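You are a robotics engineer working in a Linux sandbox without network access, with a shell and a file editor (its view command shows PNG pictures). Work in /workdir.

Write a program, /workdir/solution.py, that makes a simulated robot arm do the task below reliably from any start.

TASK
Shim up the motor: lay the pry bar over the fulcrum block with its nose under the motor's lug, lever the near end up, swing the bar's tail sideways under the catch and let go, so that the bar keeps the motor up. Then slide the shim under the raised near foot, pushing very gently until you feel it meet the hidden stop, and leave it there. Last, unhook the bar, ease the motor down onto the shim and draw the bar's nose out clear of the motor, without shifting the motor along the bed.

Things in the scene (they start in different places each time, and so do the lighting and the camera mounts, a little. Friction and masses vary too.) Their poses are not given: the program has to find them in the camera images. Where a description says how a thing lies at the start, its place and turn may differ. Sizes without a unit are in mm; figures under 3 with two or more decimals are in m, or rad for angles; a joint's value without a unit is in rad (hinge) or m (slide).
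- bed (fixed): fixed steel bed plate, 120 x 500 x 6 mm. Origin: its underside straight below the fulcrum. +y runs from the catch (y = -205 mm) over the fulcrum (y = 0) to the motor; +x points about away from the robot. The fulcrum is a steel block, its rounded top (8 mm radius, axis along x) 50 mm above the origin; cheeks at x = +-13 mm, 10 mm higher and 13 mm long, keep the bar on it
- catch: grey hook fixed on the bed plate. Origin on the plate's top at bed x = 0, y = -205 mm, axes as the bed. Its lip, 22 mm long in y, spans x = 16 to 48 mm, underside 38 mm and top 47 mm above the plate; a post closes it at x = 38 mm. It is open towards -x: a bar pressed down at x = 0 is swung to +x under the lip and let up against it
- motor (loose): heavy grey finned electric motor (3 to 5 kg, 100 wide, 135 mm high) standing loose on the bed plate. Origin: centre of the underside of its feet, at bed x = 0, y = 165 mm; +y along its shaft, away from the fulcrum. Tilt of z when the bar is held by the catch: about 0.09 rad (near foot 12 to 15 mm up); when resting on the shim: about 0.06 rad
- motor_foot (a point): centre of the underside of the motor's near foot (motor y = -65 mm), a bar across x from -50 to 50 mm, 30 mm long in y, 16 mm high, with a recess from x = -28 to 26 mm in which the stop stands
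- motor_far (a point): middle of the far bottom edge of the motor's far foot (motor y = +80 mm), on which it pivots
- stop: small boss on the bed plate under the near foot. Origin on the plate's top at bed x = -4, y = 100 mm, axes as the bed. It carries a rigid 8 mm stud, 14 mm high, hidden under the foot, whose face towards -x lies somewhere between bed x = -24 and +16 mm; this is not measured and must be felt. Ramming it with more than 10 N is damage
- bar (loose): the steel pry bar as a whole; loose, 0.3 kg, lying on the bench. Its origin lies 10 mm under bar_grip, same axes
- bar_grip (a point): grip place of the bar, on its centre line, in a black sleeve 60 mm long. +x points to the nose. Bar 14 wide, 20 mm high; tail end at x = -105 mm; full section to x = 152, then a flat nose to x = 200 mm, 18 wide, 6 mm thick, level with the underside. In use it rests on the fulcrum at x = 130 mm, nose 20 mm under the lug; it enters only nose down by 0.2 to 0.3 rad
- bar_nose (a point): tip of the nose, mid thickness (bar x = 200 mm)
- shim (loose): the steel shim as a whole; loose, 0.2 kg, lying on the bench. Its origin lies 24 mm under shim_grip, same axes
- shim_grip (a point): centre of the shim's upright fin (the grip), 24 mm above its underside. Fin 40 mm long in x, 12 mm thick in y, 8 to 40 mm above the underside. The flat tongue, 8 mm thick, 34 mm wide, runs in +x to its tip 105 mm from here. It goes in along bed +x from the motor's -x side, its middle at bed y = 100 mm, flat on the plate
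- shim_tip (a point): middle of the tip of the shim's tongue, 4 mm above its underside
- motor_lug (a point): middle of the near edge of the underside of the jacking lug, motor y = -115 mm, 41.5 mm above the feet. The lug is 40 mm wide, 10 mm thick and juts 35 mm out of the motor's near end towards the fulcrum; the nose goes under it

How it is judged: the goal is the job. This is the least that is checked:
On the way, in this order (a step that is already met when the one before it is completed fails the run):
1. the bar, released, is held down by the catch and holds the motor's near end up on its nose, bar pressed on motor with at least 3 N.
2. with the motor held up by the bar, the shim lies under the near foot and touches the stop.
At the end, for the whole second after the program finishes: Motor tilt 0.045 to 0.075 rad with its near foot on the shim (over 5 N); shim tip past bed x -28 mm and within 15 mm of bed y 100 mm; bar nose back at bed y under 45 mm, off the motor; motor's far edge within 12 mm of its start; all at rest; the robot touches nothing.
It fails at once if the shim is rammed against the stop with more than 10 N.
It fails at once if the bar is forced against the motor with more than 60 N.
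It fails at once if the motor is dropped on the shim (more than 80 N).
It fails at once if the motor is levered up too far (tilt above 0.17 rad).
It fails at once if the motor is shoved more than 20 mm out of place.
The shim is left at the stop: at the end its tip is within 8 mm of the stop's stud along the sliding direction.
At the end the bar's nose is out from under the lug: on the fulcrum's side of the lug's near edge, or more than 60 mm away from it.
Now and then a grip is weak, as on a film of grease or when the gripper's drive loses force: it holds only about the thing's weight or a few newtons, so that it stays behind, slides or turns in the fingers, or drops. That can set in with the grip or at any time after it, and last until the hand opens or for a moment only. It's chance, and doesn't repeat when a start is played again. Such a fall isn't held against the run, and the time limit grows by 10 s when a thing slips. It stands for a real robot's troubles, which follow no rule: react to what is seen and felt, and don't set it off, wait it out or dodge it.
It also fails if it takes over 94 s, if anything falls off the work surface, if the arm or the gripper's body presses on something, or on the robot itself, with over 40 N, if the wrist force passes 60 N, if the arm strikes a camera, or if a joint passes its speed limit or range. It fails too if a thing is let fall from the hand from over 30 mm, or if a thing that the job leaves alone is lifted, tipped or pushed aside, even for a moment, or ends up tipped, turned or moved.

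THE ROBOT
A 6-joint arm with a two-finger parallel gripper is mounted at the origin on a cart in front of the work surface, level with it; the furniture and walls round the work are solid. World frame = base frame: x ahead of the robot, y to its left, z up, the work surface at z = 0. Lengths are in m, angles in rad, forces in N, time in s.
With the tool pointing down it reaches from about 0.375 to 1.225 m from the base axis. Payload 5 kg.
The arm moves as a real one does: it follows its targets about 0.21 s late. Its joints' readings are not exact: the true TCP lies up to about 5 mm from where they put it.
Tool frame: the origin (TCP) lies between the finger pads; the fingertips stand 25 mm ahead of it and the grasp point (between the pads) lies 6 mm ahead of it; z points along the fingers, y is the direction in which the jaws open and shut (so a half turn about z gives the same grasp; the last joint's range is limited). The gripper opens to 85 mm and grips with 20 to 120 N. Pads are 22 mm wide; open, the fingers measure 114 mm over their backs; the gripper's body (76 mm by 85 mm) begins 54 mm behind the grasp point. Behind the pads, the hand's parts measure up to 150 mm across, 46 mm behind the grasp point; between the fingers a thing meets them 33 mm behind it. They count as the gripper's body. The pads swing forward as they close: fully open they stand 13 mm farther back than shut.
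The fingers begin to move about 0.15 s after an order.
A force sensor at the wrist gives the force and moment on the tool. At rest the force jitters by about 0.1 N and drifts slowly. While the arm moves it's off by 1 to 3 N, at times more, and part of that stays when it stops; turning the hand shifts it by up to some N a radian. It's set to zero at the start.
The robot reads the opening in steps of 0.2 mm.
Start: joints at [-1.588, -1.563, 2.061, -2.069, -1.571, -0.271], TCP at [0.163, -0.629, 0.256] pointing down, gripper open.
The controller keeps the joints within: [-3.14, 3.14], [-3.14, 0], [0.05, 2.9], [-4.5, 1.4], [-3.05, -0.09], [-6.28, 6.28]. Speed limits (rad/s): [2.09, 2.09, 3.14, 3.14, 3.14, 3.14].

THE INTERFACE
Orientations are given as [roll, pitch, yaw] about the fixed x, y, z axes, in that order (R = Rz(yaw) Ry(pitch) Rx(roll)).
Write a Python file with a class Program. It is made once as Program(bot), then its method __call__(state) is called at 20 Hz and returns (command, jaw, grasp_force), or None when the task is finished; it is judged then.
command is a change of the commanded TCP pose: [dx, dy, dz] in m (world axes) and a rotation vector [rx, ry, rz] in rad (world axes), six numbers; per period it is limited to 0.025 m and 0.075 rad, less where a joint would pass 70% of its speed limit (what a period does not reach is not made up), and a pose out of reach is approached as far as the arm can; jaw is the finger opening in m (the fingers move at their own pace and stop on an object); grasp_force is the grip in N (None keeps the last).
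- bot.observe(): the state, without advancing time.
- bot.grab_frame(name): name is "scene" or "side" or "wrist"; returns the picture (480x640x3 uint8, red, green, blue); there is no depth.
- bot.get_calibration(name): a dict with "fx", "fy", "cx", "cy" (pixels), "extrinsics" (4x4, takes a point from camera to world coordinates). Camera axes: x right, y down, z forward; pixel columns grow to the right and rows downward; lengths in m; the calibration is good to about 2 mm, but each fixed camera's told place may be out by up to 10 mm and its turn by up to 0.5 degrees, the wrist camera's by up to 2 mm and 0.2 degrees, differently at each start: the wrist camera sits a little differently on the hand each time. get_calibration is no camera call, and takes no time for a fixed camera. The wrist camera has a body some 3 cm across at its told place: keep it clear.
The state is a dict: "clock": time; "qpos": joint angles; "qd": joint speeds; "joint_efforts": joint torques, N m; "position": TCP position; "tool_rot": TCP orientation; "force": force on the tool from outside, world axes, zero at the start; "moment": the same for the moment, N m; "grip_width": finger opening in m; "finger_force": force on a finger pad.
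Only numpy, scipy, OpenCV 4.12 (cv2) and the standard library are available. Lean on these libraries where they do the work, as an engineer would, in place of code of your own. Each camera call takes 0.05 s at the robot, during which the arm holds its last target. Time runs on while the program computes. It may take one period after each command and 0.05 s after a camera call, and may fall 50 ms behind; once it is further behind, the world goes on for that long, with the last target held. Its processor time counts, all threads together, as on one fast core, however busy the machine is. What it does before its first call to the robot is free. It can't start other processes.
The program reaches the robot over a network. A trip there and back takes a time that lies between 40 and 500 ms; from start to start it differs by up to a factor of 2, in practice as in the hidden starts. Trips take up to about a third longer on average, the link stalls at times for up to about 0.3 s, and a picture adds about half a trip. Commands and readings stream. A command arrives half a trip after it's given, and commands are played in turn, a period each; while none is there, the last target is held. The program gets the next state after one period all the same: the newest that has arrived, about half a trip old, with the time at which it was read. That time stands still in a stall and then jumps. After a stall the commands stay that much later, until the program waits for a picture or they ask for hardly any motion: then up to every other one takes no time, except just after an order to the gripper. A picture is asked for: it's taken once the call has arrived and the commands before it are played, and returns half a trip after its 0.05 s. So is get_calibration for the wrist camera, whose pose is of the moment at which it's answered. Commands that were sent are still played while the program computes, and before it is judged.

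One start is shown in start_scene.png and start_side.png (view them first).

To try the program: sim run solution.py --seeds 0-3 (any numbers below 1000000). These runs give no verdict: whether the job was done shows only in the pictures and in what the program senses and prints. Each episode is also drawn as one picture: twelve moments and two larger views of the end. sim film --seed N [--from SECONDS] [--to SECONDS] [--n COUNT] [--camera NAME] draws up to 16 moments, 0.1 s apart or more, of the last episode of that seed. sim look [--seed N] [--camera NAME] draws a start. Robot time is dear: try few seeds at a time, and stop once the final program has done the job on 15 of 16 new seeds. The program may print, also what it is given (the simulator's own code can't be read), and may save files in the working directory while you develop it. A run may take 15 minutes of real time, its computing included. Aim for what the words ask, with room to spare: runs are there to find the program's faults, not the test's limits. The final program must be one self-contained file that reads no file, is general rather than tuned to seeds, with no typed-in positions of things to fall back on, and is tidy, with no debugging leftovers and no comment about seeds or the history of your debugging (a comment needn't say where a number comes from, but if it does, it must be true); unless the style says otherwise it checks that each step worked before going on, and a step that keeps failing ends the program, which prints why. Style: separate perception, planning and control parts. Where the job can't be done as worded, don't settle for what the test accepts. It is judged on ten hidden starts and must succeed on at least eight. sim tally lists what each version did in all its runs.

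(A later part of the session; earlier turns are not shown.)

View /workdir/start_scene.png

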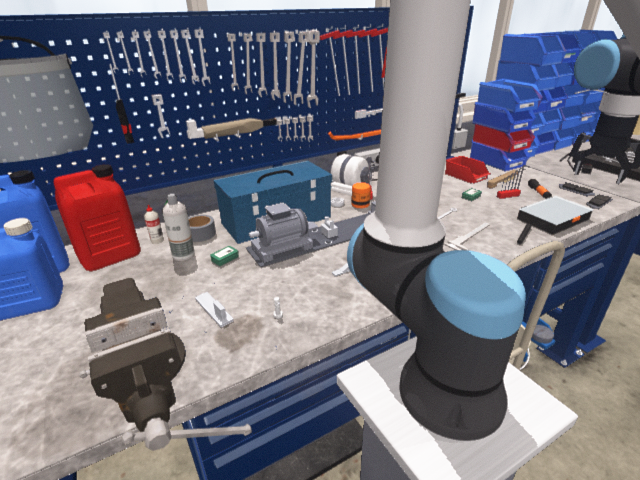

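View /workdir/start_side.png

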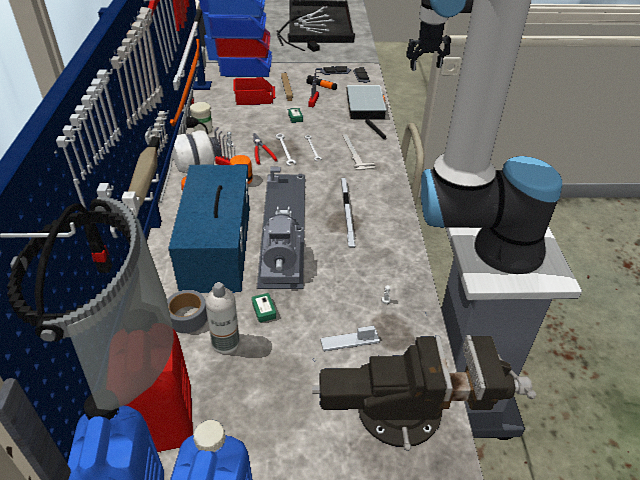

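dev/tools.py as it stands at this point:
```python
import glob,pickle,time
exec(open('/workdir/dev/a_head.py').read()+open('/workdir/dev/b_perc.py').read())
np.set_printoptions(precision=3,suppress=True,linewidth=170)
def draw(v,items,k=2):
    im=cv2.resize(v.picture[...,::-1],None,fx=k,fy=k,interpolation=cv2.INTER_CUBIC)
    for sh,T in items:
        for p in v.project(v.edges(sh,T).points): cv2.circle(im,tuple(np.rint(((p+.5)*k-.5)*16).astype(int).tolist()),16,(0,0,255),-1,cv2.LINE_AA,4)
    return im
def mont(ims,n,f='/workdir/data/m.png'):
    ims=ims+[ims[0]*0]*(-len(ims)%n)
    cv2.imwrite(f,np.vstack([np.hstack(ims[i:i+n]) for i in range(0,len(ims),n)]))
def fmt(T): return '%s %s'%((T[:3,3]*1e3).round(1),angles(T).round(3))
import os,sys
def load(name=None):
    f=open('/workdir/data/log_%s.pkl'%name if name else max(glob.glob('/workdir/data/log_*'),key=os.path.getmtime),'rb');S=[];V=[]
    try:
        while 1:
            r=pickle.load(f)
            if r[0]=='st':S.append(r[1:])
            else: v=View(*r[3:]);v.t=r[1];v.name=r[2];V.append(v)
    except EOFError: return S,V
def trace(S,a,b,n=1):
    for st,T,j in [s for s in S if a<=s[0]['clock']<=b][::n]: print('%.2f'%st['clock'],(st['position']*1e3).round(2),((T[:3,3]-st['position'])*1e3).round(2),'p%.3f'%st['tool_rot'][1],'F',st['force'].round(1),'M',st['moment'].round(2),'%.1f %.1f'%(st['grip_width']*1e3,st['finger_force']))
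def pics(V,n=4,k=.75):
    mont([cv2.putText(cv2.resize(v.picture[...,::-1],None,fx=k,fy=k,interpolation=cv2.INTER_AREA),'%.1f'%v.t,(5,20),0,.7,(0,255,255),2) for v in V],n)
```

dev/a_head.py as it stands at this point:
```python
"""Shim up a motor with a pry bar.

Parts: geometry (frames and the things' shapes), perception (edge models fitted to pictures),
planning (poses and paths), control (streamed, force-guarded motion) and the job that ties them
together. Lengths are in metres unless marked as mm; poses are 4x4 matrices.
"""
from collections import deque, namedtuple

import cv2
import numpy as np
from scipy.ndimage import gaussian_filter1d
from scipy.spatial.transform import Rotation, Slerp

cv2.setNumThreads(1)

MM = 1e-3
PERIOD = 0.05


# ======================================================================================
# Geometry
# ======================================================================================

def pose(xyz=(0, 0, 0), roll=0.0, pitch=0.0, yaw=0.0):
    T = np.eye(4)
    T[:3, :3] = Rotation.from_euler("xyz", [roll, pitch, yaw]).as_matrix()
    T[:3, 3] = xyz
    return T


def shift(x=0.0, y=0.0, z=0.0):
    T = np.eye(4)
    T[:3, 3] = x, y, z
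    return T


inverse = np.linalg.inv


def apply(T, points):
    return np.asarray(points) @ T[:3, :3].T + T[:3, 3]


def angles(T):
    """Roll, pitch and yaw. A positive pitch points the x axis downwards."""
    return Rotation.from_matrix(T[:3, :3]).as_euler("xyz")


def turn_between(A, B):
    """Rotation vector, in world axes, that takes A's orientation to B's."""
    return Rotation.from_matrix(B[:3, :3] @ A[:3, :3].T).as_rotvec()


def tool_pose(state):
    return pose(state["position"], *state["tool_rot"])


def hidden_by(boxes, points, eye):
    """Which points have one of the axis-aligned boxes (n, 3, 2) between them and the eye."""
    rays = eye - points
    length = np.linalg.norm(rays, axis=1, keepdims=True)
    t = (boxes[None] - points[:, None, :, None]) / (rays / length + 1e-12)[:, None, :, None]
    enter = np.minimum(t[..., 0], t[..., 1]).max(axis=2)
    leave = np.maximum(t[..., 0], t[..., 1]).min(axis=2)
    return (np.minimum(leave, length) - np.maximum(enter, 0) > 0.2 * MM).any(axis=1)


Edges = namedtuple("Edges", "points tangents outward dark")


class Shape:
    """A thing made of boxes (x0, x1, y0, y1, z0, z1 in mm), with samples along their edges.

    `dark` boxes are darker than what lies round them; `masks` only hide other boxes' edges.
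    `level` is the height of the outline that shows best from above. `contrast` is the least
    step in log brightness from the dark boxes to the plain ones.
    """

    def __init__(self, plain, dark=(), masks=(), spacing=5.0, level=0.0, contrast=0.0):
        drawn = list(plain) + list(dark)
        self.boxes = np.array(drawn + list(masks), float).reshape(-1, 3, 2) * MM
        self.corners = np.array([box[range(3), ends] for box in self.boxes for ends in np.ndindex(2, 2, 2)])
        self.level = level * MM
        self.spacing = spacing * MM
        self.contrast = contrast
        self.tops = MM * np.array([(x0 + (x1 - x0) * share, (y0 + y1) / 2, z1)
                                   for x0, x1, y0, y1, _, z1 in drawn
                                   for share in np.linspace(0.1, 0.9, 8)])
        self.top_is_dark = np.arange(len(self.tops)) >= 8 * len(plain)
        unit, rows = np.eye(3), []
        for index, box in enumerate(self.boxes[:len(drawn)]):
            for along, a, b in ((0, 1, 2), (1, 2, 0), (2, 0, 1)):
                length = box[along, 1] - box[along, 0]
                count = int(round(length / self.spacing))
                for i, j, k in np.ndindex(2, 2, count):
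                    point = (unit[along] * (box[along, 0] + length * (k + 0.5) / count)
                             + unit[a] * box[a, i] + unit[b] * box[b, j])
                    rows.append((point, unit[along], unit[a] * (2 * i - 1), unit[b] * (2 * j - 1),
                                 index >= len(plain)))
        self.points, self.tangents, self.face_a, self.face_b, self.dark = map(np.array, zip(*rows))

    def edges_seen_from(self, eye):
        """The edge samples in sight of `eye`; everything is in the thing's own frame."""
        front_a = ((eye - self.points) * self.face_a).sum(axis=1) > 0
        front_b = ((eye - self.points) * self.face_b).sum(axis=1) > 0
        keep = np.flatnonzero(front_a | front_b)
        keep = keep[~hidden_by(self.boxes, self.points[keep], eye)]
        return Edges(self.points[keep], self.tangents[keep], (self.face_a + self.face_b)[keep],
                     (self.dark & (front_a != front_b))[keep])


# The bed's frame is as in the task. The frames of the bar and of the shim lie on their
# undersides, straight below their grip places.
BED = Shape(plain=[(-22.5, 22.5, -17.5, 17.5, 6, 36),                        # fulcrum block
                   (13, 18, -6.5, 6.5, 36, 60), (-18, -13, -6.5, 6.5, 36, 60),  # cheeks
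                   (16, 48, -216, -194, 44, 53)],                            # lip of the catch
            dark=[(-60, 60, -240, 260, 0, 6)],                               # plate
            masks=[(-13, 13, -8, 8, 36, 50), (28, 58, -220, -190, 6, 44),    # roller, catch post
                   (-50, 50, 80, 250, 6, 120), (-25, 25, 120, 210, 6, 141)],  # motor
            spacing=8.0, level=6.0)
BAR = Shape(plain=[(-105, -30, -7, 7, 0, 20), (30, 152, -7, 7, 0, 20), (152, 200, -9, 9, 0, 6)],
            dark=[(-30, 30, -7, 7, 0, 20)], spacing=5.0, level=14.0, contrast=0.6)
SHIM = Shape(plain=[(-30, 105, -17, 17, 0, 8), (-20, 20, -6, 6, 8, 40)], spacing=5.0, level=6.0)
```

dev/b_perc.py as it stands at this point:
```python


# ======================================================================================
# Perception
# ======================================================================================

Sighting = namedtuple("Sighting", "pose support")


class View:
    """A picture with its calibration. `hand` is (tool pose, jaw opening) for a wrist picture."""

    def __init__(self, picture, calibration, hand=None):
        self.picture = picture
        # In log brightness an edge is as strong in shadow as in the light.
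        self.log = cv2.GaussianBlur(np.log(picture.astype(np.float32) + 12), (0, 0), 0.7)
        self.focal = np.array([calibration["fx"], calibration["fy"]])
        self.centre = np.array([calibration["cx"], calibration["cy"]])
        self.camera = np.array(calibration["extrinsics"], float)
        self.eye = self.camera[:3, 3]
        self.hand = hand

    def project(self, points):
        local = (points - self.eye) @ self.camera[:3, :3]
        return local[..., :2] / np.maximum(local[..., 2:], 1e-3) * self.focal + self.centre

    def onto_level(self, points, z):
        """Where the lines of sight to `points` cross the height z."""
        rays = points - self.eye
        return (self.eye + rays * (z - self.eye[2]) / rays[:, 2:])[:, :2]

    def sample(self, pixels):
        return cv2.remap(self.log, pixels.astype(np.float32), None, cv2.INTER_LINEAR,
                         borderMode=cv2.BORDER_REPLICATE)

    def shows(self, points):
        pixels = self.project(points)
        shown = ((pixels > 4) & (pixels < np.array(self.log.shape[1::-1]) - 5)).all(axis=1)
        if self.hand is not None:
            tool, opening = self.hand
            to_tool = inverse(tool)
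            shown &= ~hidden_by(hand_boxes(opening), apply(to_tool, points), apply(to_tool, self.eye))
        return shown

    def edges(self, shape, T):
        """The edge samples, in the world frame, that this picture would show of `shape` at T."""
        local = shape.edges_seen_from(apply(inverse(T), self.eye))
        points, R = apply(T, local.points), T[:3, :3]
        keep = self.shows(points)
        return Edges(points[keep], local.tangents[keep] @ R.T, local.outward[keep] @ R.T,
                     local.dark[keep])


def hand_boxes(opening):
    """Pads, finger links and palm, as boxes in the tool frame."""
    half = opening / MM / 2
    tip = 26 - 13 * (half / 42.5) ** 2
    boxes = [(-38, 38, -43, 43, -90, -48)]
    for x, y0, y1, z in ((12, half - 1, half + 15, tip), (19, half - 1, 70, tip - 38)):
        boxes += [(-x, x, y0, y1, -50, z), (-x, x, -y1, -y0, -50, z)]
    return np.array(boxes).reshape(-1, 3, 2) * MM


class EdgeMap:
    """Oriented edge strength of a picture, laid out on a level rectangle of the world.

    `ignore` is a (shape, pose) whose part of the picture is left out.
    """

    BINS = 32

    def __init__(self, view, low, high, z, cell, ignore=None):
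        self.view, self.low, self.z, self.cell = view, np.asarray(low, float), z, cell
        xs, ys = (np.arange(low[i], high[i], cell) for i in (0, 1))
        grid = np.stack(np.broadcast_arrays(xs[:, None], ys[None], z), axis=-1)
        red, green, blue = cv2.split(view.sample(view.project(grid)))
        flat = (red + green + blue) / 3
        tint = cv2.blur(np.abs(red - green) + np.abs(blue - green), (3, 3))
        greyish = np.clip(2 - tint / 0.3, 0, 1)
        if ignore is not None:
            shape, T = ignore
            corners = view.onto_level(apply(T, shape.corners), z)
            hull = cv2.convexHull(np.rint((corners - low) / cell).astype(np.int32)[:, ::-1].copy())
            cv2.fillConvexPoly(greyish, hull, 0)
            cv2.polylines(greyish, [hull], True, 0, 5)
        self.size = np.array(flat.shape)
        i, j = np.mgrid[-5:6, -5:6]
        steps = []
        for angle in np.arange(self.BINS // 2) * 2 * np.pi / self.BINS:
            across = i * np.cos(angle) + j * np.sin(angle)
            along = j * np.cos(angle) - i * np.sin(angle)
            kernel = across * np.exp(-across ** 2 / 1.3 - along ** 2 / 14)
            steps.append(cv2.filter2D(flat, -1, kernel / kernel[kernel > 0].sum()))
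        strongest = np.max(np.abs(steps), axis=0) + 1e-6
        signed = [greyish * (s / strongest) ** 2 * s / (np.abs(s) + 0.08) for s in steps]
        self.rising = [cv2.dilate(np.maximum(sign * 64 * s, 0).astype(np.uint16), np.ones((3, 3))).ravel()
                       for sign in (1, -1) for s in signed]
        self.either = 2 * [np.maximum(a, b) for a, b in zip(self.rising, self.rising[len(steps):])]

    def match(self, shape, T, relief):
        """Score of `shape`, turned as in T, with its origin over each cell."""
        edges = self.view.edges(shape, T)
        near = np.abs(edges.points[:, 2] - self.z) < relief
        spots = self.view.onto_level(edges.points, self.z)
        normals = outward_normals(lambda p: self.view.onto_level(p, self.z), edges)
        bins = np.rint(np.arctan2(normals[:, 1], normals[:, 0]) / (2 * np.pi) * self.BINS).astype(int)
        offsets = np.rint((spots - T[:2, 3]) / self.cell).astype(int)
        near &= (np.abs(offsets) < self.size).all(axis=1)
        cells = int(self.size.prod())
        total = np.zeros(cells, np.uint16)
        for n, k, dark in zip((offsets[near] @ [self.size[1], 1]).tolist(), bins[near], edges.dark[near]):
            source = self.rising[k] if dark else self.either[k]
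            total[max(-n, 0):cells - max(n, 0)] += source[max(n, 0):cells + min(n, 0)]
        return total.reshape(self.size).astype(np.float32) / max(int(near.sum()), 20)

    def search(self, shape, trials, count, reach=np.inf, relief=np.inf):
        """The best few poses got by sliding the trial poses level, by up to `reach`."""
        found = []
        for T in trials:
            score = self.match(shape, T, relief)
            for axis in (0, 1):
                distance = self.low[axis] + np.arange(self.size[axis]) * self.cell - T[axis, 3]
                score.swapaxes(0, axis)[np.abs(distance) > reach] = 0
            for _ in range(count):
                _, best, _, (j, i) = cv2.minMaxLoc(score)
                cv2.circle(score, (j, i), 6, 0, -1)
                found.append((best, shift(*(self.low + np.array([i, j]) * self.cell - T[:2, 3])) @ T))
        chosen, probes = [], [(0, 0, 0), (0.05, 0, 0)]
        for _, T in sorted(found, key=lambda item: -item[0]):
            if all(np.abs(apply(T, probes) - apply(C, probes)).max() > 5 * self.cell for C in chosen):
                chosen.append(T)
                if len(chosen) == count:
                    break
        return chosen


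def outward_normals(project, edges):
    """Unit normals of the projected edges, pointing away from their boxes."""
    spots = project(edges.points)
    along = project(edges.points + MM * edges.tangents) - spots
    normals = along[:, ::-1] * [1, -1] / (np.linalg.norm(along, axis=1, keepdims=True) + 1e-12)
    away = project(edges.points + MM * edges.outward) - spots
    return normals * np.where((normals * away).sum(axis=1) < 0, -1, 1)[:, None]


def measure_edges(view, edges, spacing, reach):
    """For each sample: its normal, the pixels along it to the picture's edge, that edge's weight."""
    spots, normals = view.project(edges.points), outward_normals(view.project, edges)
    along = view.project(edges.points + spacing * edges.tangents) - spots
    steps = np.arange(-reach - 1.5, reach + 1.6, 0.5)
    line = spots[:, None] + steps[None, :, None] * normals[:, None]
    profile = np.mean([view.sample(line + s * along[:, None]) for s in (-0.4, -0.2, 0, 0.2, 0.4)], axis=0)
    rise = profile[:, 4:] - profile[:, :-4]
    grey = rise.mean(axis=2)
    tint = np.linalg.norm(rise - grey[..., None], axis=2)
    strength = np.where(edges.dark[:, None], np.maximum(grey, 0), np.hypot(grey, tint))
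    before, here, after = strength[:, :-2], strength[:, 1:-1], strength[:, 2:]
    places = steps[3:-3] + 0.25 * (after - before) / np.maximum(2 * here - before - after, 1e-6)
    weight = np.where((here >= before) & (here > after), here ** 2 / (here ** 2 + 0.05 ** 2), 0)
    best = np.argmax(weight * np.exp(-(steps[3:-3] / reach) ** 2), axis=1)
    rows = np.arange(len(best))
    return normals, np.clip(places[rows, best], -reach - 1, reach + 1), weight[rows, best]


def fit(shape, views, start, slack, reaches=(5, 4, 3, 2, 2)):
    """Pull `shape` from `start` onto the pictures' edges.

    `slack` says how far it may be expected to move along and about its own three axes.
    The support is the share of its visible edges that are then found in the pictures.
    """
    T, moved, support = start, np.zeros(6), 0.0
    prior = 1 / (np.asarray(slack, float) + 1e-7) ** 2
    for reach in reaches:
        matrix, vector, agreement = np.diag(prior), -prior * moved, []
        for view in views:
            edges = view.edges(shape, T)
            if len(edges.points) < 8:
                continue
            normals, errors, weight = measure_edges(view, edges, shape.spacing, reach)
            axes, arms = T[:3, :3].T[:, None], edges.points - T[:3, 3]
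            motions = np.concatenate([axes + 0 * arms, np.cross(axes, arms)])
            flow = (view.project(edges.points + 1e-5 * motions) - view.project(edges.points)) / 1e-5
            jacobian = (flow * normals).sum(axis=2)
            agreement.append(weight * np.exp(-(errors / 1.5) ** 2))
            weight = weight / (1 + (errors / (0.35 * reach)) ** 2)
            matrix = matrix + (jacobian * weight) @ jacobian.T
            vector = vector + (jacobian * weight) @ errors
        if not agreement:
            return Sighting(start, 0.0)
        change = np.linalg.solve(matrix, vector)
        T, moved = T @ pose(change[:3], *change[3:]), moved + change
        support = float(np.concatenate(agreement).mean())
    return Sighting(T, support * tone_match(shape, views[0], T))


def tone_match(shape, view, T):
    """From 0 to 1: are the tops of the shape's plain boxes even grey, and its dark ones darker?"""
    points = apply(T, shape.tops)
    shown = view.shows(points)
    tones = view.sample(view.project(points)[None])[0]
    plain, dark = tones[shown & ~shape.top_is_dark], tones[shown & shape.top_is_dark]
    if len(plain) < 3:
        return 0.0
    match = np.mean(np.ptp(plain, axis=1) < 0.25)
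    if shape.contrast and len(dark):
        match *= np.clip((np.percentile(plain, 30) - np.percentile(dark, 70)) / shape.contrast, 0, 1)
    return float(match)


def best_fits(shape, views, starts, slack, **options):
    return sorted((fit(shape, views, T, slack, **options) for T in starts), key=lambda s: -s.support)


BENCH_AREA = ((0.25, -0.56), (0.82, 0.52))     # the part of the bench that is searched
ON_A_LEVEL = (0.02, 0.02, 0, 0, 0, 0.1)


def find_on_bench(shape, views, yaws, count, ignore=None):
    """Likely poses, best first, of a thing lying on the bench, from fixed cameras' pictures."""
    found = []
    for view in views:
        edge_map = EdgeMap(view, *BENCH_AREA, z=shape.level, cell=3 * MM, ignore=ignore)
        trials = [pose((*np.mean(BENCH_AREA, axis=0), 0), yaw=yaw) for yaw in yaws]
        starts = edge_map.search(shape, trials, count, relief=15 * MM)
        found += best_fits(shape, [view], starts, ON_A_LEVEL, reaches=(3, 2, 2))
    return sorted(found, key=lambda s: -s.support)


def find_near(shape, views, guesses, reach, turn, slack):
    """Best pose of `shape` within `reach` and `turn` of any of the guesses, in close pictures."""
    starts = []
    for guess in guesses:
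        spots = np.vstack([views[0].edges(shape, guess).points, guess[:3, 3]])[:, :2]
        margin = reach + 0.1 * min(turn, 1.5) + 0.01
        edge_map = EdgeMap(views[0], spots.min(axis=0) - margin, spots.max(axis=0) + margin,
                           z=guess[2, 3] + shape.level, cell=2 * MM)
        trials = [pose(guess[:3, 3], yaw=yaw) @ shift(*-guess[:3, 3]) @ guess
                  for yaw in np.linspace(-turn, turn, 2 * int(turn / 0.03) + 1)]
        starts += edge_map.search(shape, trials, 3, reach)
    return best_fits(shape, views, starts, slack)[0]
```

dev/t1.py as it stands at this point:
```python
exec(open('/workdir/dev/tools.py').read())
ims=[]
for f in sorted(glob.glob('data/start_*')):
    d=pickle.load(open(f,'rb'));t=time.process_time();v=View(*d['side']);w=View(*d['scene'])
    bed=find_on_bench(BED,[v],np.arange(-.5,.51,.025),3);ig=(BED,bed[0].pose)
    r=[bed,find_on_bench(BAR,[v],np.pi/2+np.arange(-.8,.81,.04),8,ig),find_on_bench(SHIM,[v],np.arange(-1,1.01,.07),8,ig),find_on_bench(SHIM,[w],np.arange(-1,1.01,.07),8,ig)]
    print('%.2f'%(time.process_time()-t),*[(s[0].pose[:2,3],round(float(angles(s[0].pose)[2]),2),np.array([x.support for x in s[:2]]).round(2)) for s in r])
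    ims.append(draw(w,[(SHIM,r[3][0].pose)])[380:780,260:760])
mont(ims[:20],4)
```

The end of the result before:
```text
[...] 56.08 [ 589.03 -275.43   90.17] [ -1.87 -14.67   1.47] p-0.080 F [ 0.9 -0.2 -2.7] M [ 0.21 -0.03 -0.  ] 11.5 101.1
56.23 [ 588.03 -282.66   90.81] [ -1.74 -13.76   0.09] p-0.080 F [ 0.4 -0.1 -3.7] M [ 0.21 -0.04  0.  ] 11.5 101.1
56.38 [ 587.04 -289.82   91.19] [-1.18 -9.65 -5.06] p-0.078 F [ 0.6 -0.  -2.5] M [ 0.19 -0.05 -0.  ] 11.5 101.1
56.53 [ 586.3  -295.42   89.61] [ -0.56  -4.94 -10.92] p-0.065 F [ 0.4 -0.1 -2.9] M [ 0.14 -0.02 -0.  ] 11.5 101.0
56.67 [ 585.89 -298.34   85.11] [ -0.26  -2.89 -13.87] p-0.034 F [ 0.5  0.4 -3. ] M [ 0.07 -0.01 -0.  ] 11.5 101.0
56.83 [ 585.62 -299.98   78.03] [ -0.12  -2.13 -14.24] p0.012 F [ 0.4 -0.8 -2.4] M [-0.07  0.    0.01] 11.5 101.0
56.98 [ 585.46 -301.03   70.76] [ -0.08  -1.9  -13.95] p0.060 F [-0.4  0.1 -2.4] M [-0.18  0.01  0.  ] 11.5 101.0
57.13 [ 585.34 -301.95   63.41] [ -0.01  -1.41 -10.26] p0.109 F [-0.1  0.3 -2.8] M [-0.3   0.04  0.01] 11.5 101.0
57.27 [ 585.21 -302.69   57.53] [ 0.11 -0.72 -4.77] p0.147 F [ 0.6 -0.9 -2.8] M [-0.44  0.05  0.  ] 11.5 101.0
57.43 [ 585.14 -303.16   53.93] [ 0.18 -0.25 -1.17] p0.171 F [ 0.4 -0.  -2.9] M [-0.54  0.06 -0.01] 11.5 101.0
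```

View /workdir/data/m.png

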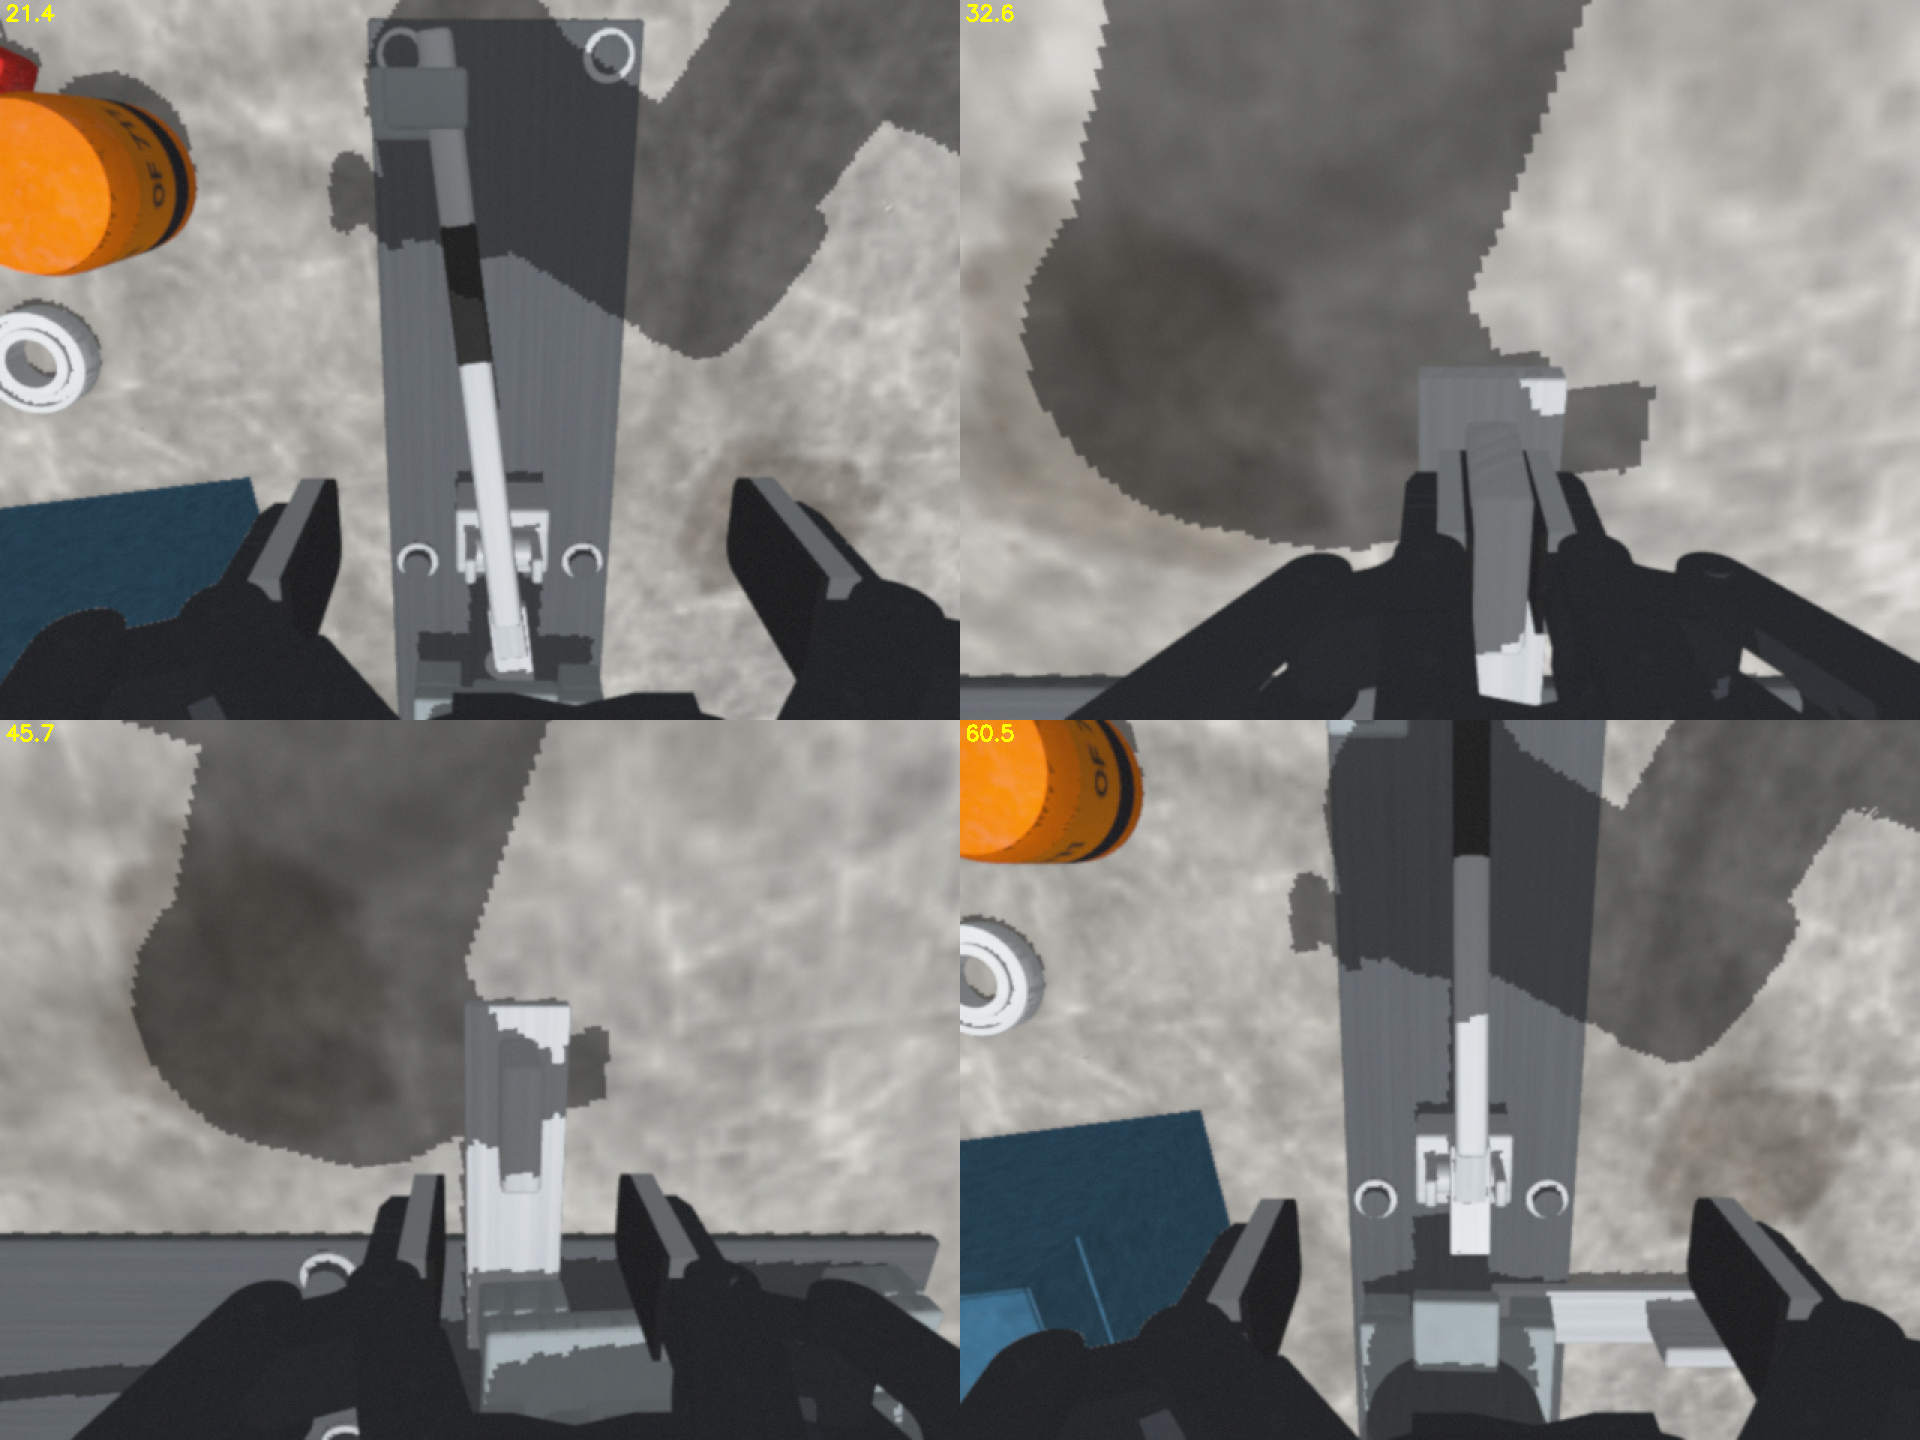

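```bash
cd /workdir; python3 - <<'E'
s=open('dev/a_head.py').read()
s=s.replace("from scipy.ndimage import gaussian_filter1d\n","").replace("Rotation, Slerp","Rotation")
a=s.index("class Shape:")
s=s[:a]+'''class Shape:
    """A thing made of boxes (x0, x1, y0, y1, z0, z1 in mm), with samples along their edges.

    `dark` boxes are darker than what lies round them, and darker than the `plain` ones by
    `contrast` in log brightness. `masks` only hide other boxes' edges. `discs` (x, y, z, radius)
    are level and bright. `level` is the height of the outline that shows best from above.
    """

    def __init__(self, plain, dark=(), masks=(), discs=(), level=0.0, contrast=0.0):
        drawn = list(plain) + list(dark)
        self.level, self.contrast = level * MM, contrast
        self.boxes = np.array(drawn + list(masks), float).reshape(-1, 3, 2) * MM
        self.corners = np.array([box[range(3), ends] for box in self.boxes
                                 for ends in np.ndindex(2, 2, 2)])
        self.tops = MM * np.array([(x0 + (x1 - x0) * share, (y0 + y1) / 2, z1)
                                   for x0, x1, y0, y1, _, z1 in drawn
                                   for share in np.linspace(0.1, 0.9, 8)])
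        self.top_is_dark = np.arange(len(self.tops)) >= 8 * len(plain)
        unit, rows = np.eye(3), []
        for index, box in enumerate(self.boxes[:len(drawn)]):
            for along, a, b in ((0, 1, 2), (1, 2, 0), (2, 0, 1)):
                length = box[along, 1] - box[along, 0]
                count = int(round(length / EDGE_SPACING))
                for i, j, k in np.ndindex(2, 2, count):
                    point = (unit[along] * (box[along, 0] + length * (k + 0.5) / count)
                             + unit[a] * box[a, i] + unit[b] * box[b, j])
                    rows.append((point, unit[along], unit[a] * (2 * i - 1), unit[b] * (2 * j - 1),
                                 index >= len(plain)))
        for *centre, radius in discs:
            for angle in np.arange(16) * np.pi / 8:
                spoke = np.array([np.cos(angle), np.sin(angle), 0])
                rows.append(((centre + radius * spoke) * MM, np.cross(unit[2], spoke),
                             unit[2], -unit[2] - 0.1 * spoke, True))
        self.points, self.tangents, self.face_a, self.face_b, self.dark = map(np.array, zip(*rows))

    def edges_seen_from(self, eye):
        """The edge samples in sight of `eye`; everything is in the thing's own frame."""
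        front_a = ((eye - self.points) * self.face_a).sum(axis=1) > 0
        front_b = ((eye - self.points) * self.face_b).sum(axis=1) > 0
        keep = np.flatnonzero(front_a | front_b)
        keep = keep[~hidden_by(self.boxes, self.points[keep], eye)]
        return Edges(self.points[keep], self.tangents[keep], (self.face_a + self.face_b)[keep],
                     (self.dark & (front_a != front_b))[keep])


# The bed's frame is as in the task. The frames of the bar and of the shim lie on their
# undersides, straight below their grip places.
BED = Shape(plain=[(-22.5, 22.5, -17.5, 17.5, 6, 36),                           # fulcrum block
                   (13, 18, -6.5, 6.5, 36, 60), (-18, -13, -6.5, 6.5, 36, 60),  # cheeks
                   (16, 48, -216, -194, 44, 53)],                               # lip of the catch
            dark=[(-60, 60, -240, 260, 0, 6)],                                  # plate
            masks=[(-13, 13, -8, 8, 36, 50), (28, 58, -220, -190, 6, 44),       # rounded top, post
                   (-50, 50, 80, 250, 6, 120), (-25, 25, 120, 210, 6, 141)],    # motor
            discs=[(x, y, 8, 11) for x in (-45, 45) for y in (-225, 30)],       # washers
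            level=6.0)
BAR = Shape(plain=[(-105, -30, -7, 7, 0, 18.5), (30, 152, -7, 7, 0, 18.5),      # rounded shank
                   (152, 200, -9, 9, 0, 6)],                                    # nose
            dark=[(-30, 30, -7, 7, 0, 20)],                                     # sleeve
            level=14.0, contrast=0.5)
SHIM = Shape(plain=[(-30, 105, -17, 17, 0, 8), (-20, 20, -6, 6, 8, 40)], level=6.0)

BAR_NOSE = np.array([200, 0, 3]) * MM
SHIM_TIP = np.array([105, 0, 0]) * MM
BAR_WIDTH, FIN_WIDTH = 14 * MM, 12 * MM
'''
s=s.replace('''outward dark")
''','''outward dark")
EDGE_SPACING = 5 * MM
''')
open('dev/a_head.py','w').write(s)
s=open('dev/b_perc.py').read()
s=s.replace("edges, spacing, reach","edges, reach").replace("+ spacing *","+ EDGE_SPACING *").replace("edges, shape.spacing, reach","edges, reach")
s=s.replace("support * tone_match(shape, views[0], T))","support)")
s=s.replace('''        red, green, blue = cv2.split(view.sample(view.project(grid)))
''','''        pixels = view.project(grid)
        red, green, blue = cv2.split(view.sample(pixels))
''').replace("greyish = np.clip(2 - tint / 0.3, 0, 1)","greyish = np.clip(2 - tint / 0.3, 0, 1) * view.frames(pixels)")
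s=s.replace('''    def shows(self, points):
        pixels = self.project(points)
        shown = ((pixels > 4) & (pixels < np.array(self.log.shape[1::-1]) - 5)).all(axis=1)
''','''    def frames(self, pixels):
        return ((pixels > 4) & (pixels < np.array(self.log.shape[1::-1]) - 5)).all(axis=-1)

    def shows(self, points):
        shown = self.frames(self.project(points))
''')
a=s.index("def tone_match")
s=s[:a]+'''def tone_match(shape, view, T):
    """From 0 to 1: are the shape's plain boxes in view and steel grey, and its dark ones darker?"""
    points = apply(T, shape.tops)
    shown = view.shows(points)
    tones = view.sample(view.project(points)[None])[0]
    plain, dark = tones[shown & ~shape.top_is_dark], tones[shown & shape.top_is_dark]
    if len(plain) < 0.4 * np.sum(~shape.top_is_dark):
        return 0.0
    deep_shade = np.percentile(view.log[::16, ::16], 75) - 0.9
    match = np.mean((np.ptp(plain, axis=1) < 0.25) & (plain.mean(axis=1) > deep_shade))
    if shape.contrast and len(dark):
        match *= np.clip((np.median(plain) - np.median(dark)) / shape.contrast, 0, 1)
    return float(match)


def best_fits(shape, views, starts, slack, **options):
    """The fits from each of the starts, best first, their support weighed by their tones."""
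    fits = (fit(shape, views, start, slack, **options) for start in starts)
    return sorted((Sighting(T, support * tone_match(shape, views[0], T)) for T, support in fits),
                  key=lambda sighting: -sighting.support)


BENCH_AREA = ((0.25, -0.56), (0.82, 0.52))     # the part of the bench that is searched
LYING_FLAT = (0.02, 0.02, 0, 0, 0, 0.1)        # slacks for fit()
HEIGHT_UNKNOWN = (0.02, 0.02, 0.005, 0, 0, 0.1)
PROPPED_UP = (0.02, 0.02, 0.01, 0, 0.1, 0.1)


def find_on_bench(shape, views, yaws, count, ignore=None):
    """Likely poses, best first, of a thing lying on the bench, from fixed cameras' pictures."""
    found = []
    for view in views:
        edge_map = EdgeMap(view, *BENCH_AREA, z=shape.level, cell=3 * MM, ignore=ignore)
        trials = [pose((*np.mean(BENCH_AREA, axis=0), 0), yaw=yaw) for yaw in yaws]
        starts = edge_map.search(shape, trials, count, relief=15 * MM)
        found += best_fits(shape, [view], starts, LYING_FLAT, reaches=(3, 2, 2))
    return sorted(found, key=lambda sighting: -sighting.support)


def find_near(shape, views, guesses, reach, turn, slack, count=3, ignore=None):
    """Best pose of `shape` within `reach` and `turn` of any of the guesses, in close pictures."""
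    starts = []
    turns = 2 * int(turn * np.abs(shape.corners).max() / (5 * MM) + 1) + 1
    for guess in guesses:
        trials = [pose(guess[:3, 3], yaw=yaw) @ shift(*-guess[:3, 3]) @ guess
                  for yaw in np.linspace(-turn, turn, turns)]
        z = guess[2, 3] + shape.level
        spots = views[0].onto_level(np.vstack([apply(T, shape.corners) for T in trials]), z)
        edge_map = EdgeMap(views[0], spots.min(axis=0) - reach, spots.max(axis=0) + reach,
                           z, cell=2 * MM, ignore=ignore)
        starts += edge_map.search(shape, trials, count, reach)
    best = best_fits(shape, views, starts, slack)[0].pose
    # Edges that lie close together can hold a fit a little off the mark: try round it.
    nudges = 2.5 * MM * np.array([(0, 0), (1, 0), (-1, 0), (0, 1), (0, -1)])
    return best_fits(shape, views, [best @ shift(*nudge) for nudge in nudges], slack)[0]


def sleeve_marks(view, bar):
    """Where the black sleeve is seen on a bar at the given pose: x of its two ends, y of its middle.

    The ends move if the bar slides along or up in the fingers, or turns in them.
    """
    def dark_stretch(places, lines):
        tone = view.sample(view.project(apply(bar, np.array(lines) * MM))).mean(axis=(0, 2))
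        rise = tone[6:] - tone[:-6]
        return places[3:-3][[np.argmin(rise), np.argmax(rise)]] * MM

    xs, ys = np.arange(-55, 45, 0.2), np.arange(-11, 11, 0.1)
    ends = dark_stretch(xs, [[(x, y, 20) for x in xs] for y in (-2, 0, 2)])
    sides = dark_stretch(ys, [[(x, y, 20) for y in ys] for x in (-24, -20, -16, -12, -8)])
    return ends, sides.mean()
'''
open('dev/b_perc.py','w').write(s)
E
python3 dev/t1.py | sed 's/array//g;s/[()]//g'
cat > dev/t2.py <<'E'
exec(open('dev/tools.py').read()+open('dev/c_plan.py').read());S,V=load('good1');g=hand_over(.017,.028)
for v in V[4:]:
    if v.name=='wrist':print('%.1f'%v.t,*[np.round(x*1e3,1) for x in sleeve_marks(v,v.hand[0]@inverse(g))])
t=time.process_time()
r=find_near(BED,V[2:4],[pose((.6004,-.1327,0),yaw=-.135)],.04,.06,HEIGHT_UNKNOWN);print(fmt(r.pose),r.support,time.process_time()-t)
b=find_near(BAR,V[3:1:-1],[pose((.459,-.179,r.pose[2,3]),yaw=1.8)],.04,.12,LYING_FLAT);print(fmt(b.pose),b.support,time.process_time()-t)
v=[v for v in V if 24<v.t<25][0]
c=find_near(SHIM,[v],[pose((.416,.36,r.pose[2,3]),yaw=0)],.15,1,LYING_FLAT,8);print(fmt(c.pose),c.support,time.process_time()-t)
mont([draw(v,[(BED,r.pose),(BAR,b.pose)])[:,200:1150] for v in V[2:4]],2)
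E
python3 dev/t2.py
```

View /workdir/data/m.png

```text
0.87 [ 0.613, -0.152], 0.02, [0.87, 0.74] [ 0.434, -0.185], 1.49, [0.81, 0.77] [0.508, 0.296], 0.23, [0.82, 0.39] [0.507, 0.306], 0.24, [0.76, 0.34]
0.78 [ 0.6  , -0.133], -0.13, [0.85, 0.69] [ 0.459, -0.18 ], 1.8, [0.86, 0.77] [0.466, 0.378], -0.01, [0.41, 0.39] [0.416, 0.361], 0.44, [0.61, 0.39]
0.81 [ 0.585, -0.128], -0.05, [0.75, 0.58] [ 0.454, -0.235], 1.68, [0.67, 0.56] [0.467, 0.28 ], -0.37, [0.82, 0.44] [0.467, 0.26 ], -0.37, [0.66, 0.66]
0.78 [ 0.566, -0.081], -0.13, [0.91, 0.77] [ 0.404, -0.195], 1.33, [0.78, 0.71] [0.512, 0.327], 0.21, [0.8 , 0.43] [0.497, 0.326], 0.18, [0.69, 0.46]
0.70 [ 0.621, -0.061], -0.07, [0.9 , 0.76] [ 0.508, -0.182], 1.61, [0.75, 0.7 ] [0.445, 0.247], -0.08, [0.8 , 0.55] [0.43 , 0.235], 0.01, [0.53, 0.43]
0.56 [ 0.575, -0.127], -0.04, [0.88, 0.76] [ 0.425, -0.246], 1.45, [0.82, 0.59] [0.448, 0.249], 0.28, [0.84, 0.41] [0.459, 0.246], 0.28, [0.78, 0.37]
0.78 [ 0.601, -0.082], -0.11, [0.75, 0.6 ] [ 0.406, -0.203], 1.37, [0.76, 0.48] [0.46 , 0.356], 0.22, [0.83, 0.53] [0.454, 0.34 ], 0.2, [0.78, 0.41]
0.77 [ 0.627, -0.103], 0.04, [0.87, 0.69] [ 0.478, -0.245], 1.67, [0.69, 0.59] [0.418, 0.239], -0.14, [0.7 , 0.65] [0.343, 0.405], 0.0, [0.43, 0.39]
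0.54 [ 0.616, -0.136], -0.11, [0.85, 0.76] [ 0.463, -0.173], 1.68, [0.69, 0.56] [0.518, 0.287], 0.37, [0.82, 0.39] [0.512, 0.286], 0.36, [0.77, 0.57]
0.65 [ 0.622, -0.171], -0.13, [0.82, 0.68] [ 0.462, -0.222], 1.3, [0.76, 0.64] [0.468, 0.264], -0.13, [0.66, 0.46] [0.602, 0.441], 0.02, [0.4 , 0.38]
0.74 [ 0.592, -0.106], -0.04, [0.85, 0.73] [ 0.442, -0.223], 1.64, [0.78, 0.71] [0.505, 0.241], 0.06, [0.87, 0.58] [0.516, 0.26 ], 0.06, [0.74, 0.3 ]
0.77 [ 0.615, -0.042], -0.12, [0.76, 0.68] [ 0.48 , -0.231], 1.87, [0.8 , 0.67] [0.481, 0.277], 0.32, [0.81, 0.43] [0.454, 0.281], 0.33, [0.81, 0.36]
0.78 [ 0.616, -0.098], -0.1, [0.86, 0.73] [ 0.476, -0.185], 1.66, [0.6 , 0.54] [0.454, 0.226], -0.28, [0.72, 0.48] [0.448, 0.197], 0.05, [0.47, 0.41]
0.81 [ 0.618, -0.076], 0.06, [0.85, 0.73] [ 0.427, -0.235], 1.54, [0.74, 0.72] [0.445, 0.275], -0.1, [0.58, 0.45] [0.351, 0.414], 0.01, [0.47, 0.37]
0.78 [ 0.621, -0.117], -0.1, [0.87, 0.75] [ 0.488, -0.173], 1.66, [0.61, 0.55] [0.413, 0.307], 0.23, [0.81, 0.47] [0.418, 0.293], 0.23, [0.73, 0.34]
0.73 [ 0.586, -0.153], -0.12, [0.77, 0.73] [ 0.374, -0.232], 1.22, [0.69, 0.58] [0.446, 0.441], -0.08, [0.41, 0.38] [0.489, 0.357], 0.33, [0.72, 0.45]
0.80 [ 0.614, -0.034], 0.09, [0.5 , 0.42] [ 0.399, -0.209], 1.49, [0.76, 0.68] [0.511, 0.298], -0.25, [0.84, 0.43] [0.618, 0.437], 0.11, [0.41, 0.33]
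0.84 [ 0.625, -0.069], 0.08, [0.76, 0.67] [ 0.427, -0.23 ], 1.5, [0.77, 0.76] [0.433, 0.312], 0.62, [0.79, 0.43] [0.425, 0.298], 0.61, [0.83, 0.46]
0.85 [ 0.611, -0.127], 0.01, [0.77, 0.69] [ 0.475, -0.281], 1.67, [0.59, 0.57] [0.445, 0.238], -0.29, [0.72, 0.48] [0.44 , 0.234], -0.31, [0.68, 0.42]
0.89 [ 0.587, -0.14 ], -0.06, [0.86, 0.76] [ 0.452, -0.269], 1.45, [0.66, 0.64] [0.446, 0.445], -0.06, [0.42, 0.37] [0.361, 0.405], 0.05, [0.39, 0.36]
0.70 [ 0.615, -0.07 ], -0.08, [0.9 , 0.76] [ 0.451, -0.199], 1.27, [0.82, 0.71] [0.506, 0.275], 0.06, [0.86, 0.55] [0.504, 0.271], 0.03, [0.75, 0.39]
0.66 [ 0.615, -0.116], -0.11, [0.82, 0.72] [ 0.467, -0.181], 1.63, [0.78, 0.71] [0.466, 0.341], -0.02, [0.65, 0.51] [0.44 , 0.332], -0.01, [0.63, 0.38]
0.66 [ 0.577, -0.107], -0.06, [0.86, 0.73] [ 0.457, -0.302], 1.65, [0.56, 0.54] [0.428, 0.245], 0.31, [0.81, 0.37] [0.429, 0.244], 0.31, [0.8 , 0.43]
0.83 [ 0.612, -0.067], -0.07, [0.92, 0.76] [ 0.458, -0.19 ], 1.62, [0.78, 0.75] [0.501, 0.246], 0.3, [0.83, 0.32] [0.507, 0.247], 0.28, [0.83, 0.44]
0.84 [ 0.595, -0.076], 0.08, [0.89, 0.76] [ 0.46 , -0.251], 1.67, [0.8 , 0.72] [0.415, 0.248], 0.41, [0.85, 0.39] [0.433, 0.261], 0.4, [0.74, 0.44]
0.85 [ 0.605, -0.081], -0.07, [0.84, 0.72] [ 0.469, -0.229], 1.67, [0.81, 0.69] [0.473, 0.319], 0.1, [0.66, 0.43] [0.485, 0.296], 0.09, [0.58, 0.44]
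0.60 [ 0.618, -0.099], 0.0, [0.86, 0.74] [ 0.427, -0.227], 1.47, [0.81, 0.71] [0.462, 0.308], 0.37, [0.83, 0.44] [0.449, 0.324], 0.37, [0.78, 0.47]
0.66 [ 0.594, -0.092], -0.13, [0.89, 0.77] [ 0.448, -0.233], 1.66, [0.6 , 0.57] [0.454, 0.339], -0.36, [0.84, 0.47] [0.343, 0.401], -0.02, [0.42, 0.36]
0.60 [ 0.643, -0.1  ], 0.1, [0.8 , 0.68] [ 0.511, -0.235], 1.77, [0.51, 0.49] [0.504, 0.344], -0.09, [0.79, 0.55] [0.494, 0.352], -0.09, [0.73, 0.55]
0.67 [ 0.617, -0.178], -0.04, [0.86, 0.76] [ 0.487, -0.28 ], 1.53, [0.83, 0.79] [0.506, 0.296], 0.21, [0.87, 0.18] [0.575, 0.452], -0.04, [0.34, 0.33]
6.9 [-28.8  28.6] 0.8
7.9 [-28.8  28.6] 0.8
10.0 [-28.8  28.6] 0.7
12.0 [-28.8  28.6] 0.7
14.5 [-28.8  28.4] 0.6
16.6 [-28.8  28.4] 0.5
18.5 [-29.   28.6] 0.5
19.3 [-29.2  28.4] 0.5
21.4 [29.8 14.4] -8.5
24.5 [-46.8 -50.4] -9.7
27.3 [-44.6  40. ] 6.4
30.5 [-19.8 -47.8] 6.5
32.6 [-25.6 -39.6] 5.4
44.3 [-21.6  44.2] 1.0
45.7 [ 24.2 -33.8] 4.4
49.9 [-29.2  28. ] 0.5
51.3 [-29.2  28. ] 0.5
53.1 [-29.2  28. ] 0.7
55.2 [-29.4  28.2] 0.6
57.5 [-29.2  28. ] 0.6
60.5 [20.4 -7.2] -4.6
[ 606.  -151.1    0.4] [ 0.    -0.    -0.137] 0.0 0.40982639899999995
[ 461.3 -193.5    0.4] [0.    0.    1.794] 0.5984565544819017 0.6002323900000002
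[419.  371.9   0.4] [0.    0.    0.448] 0.7535971852540844 0.81875494
```

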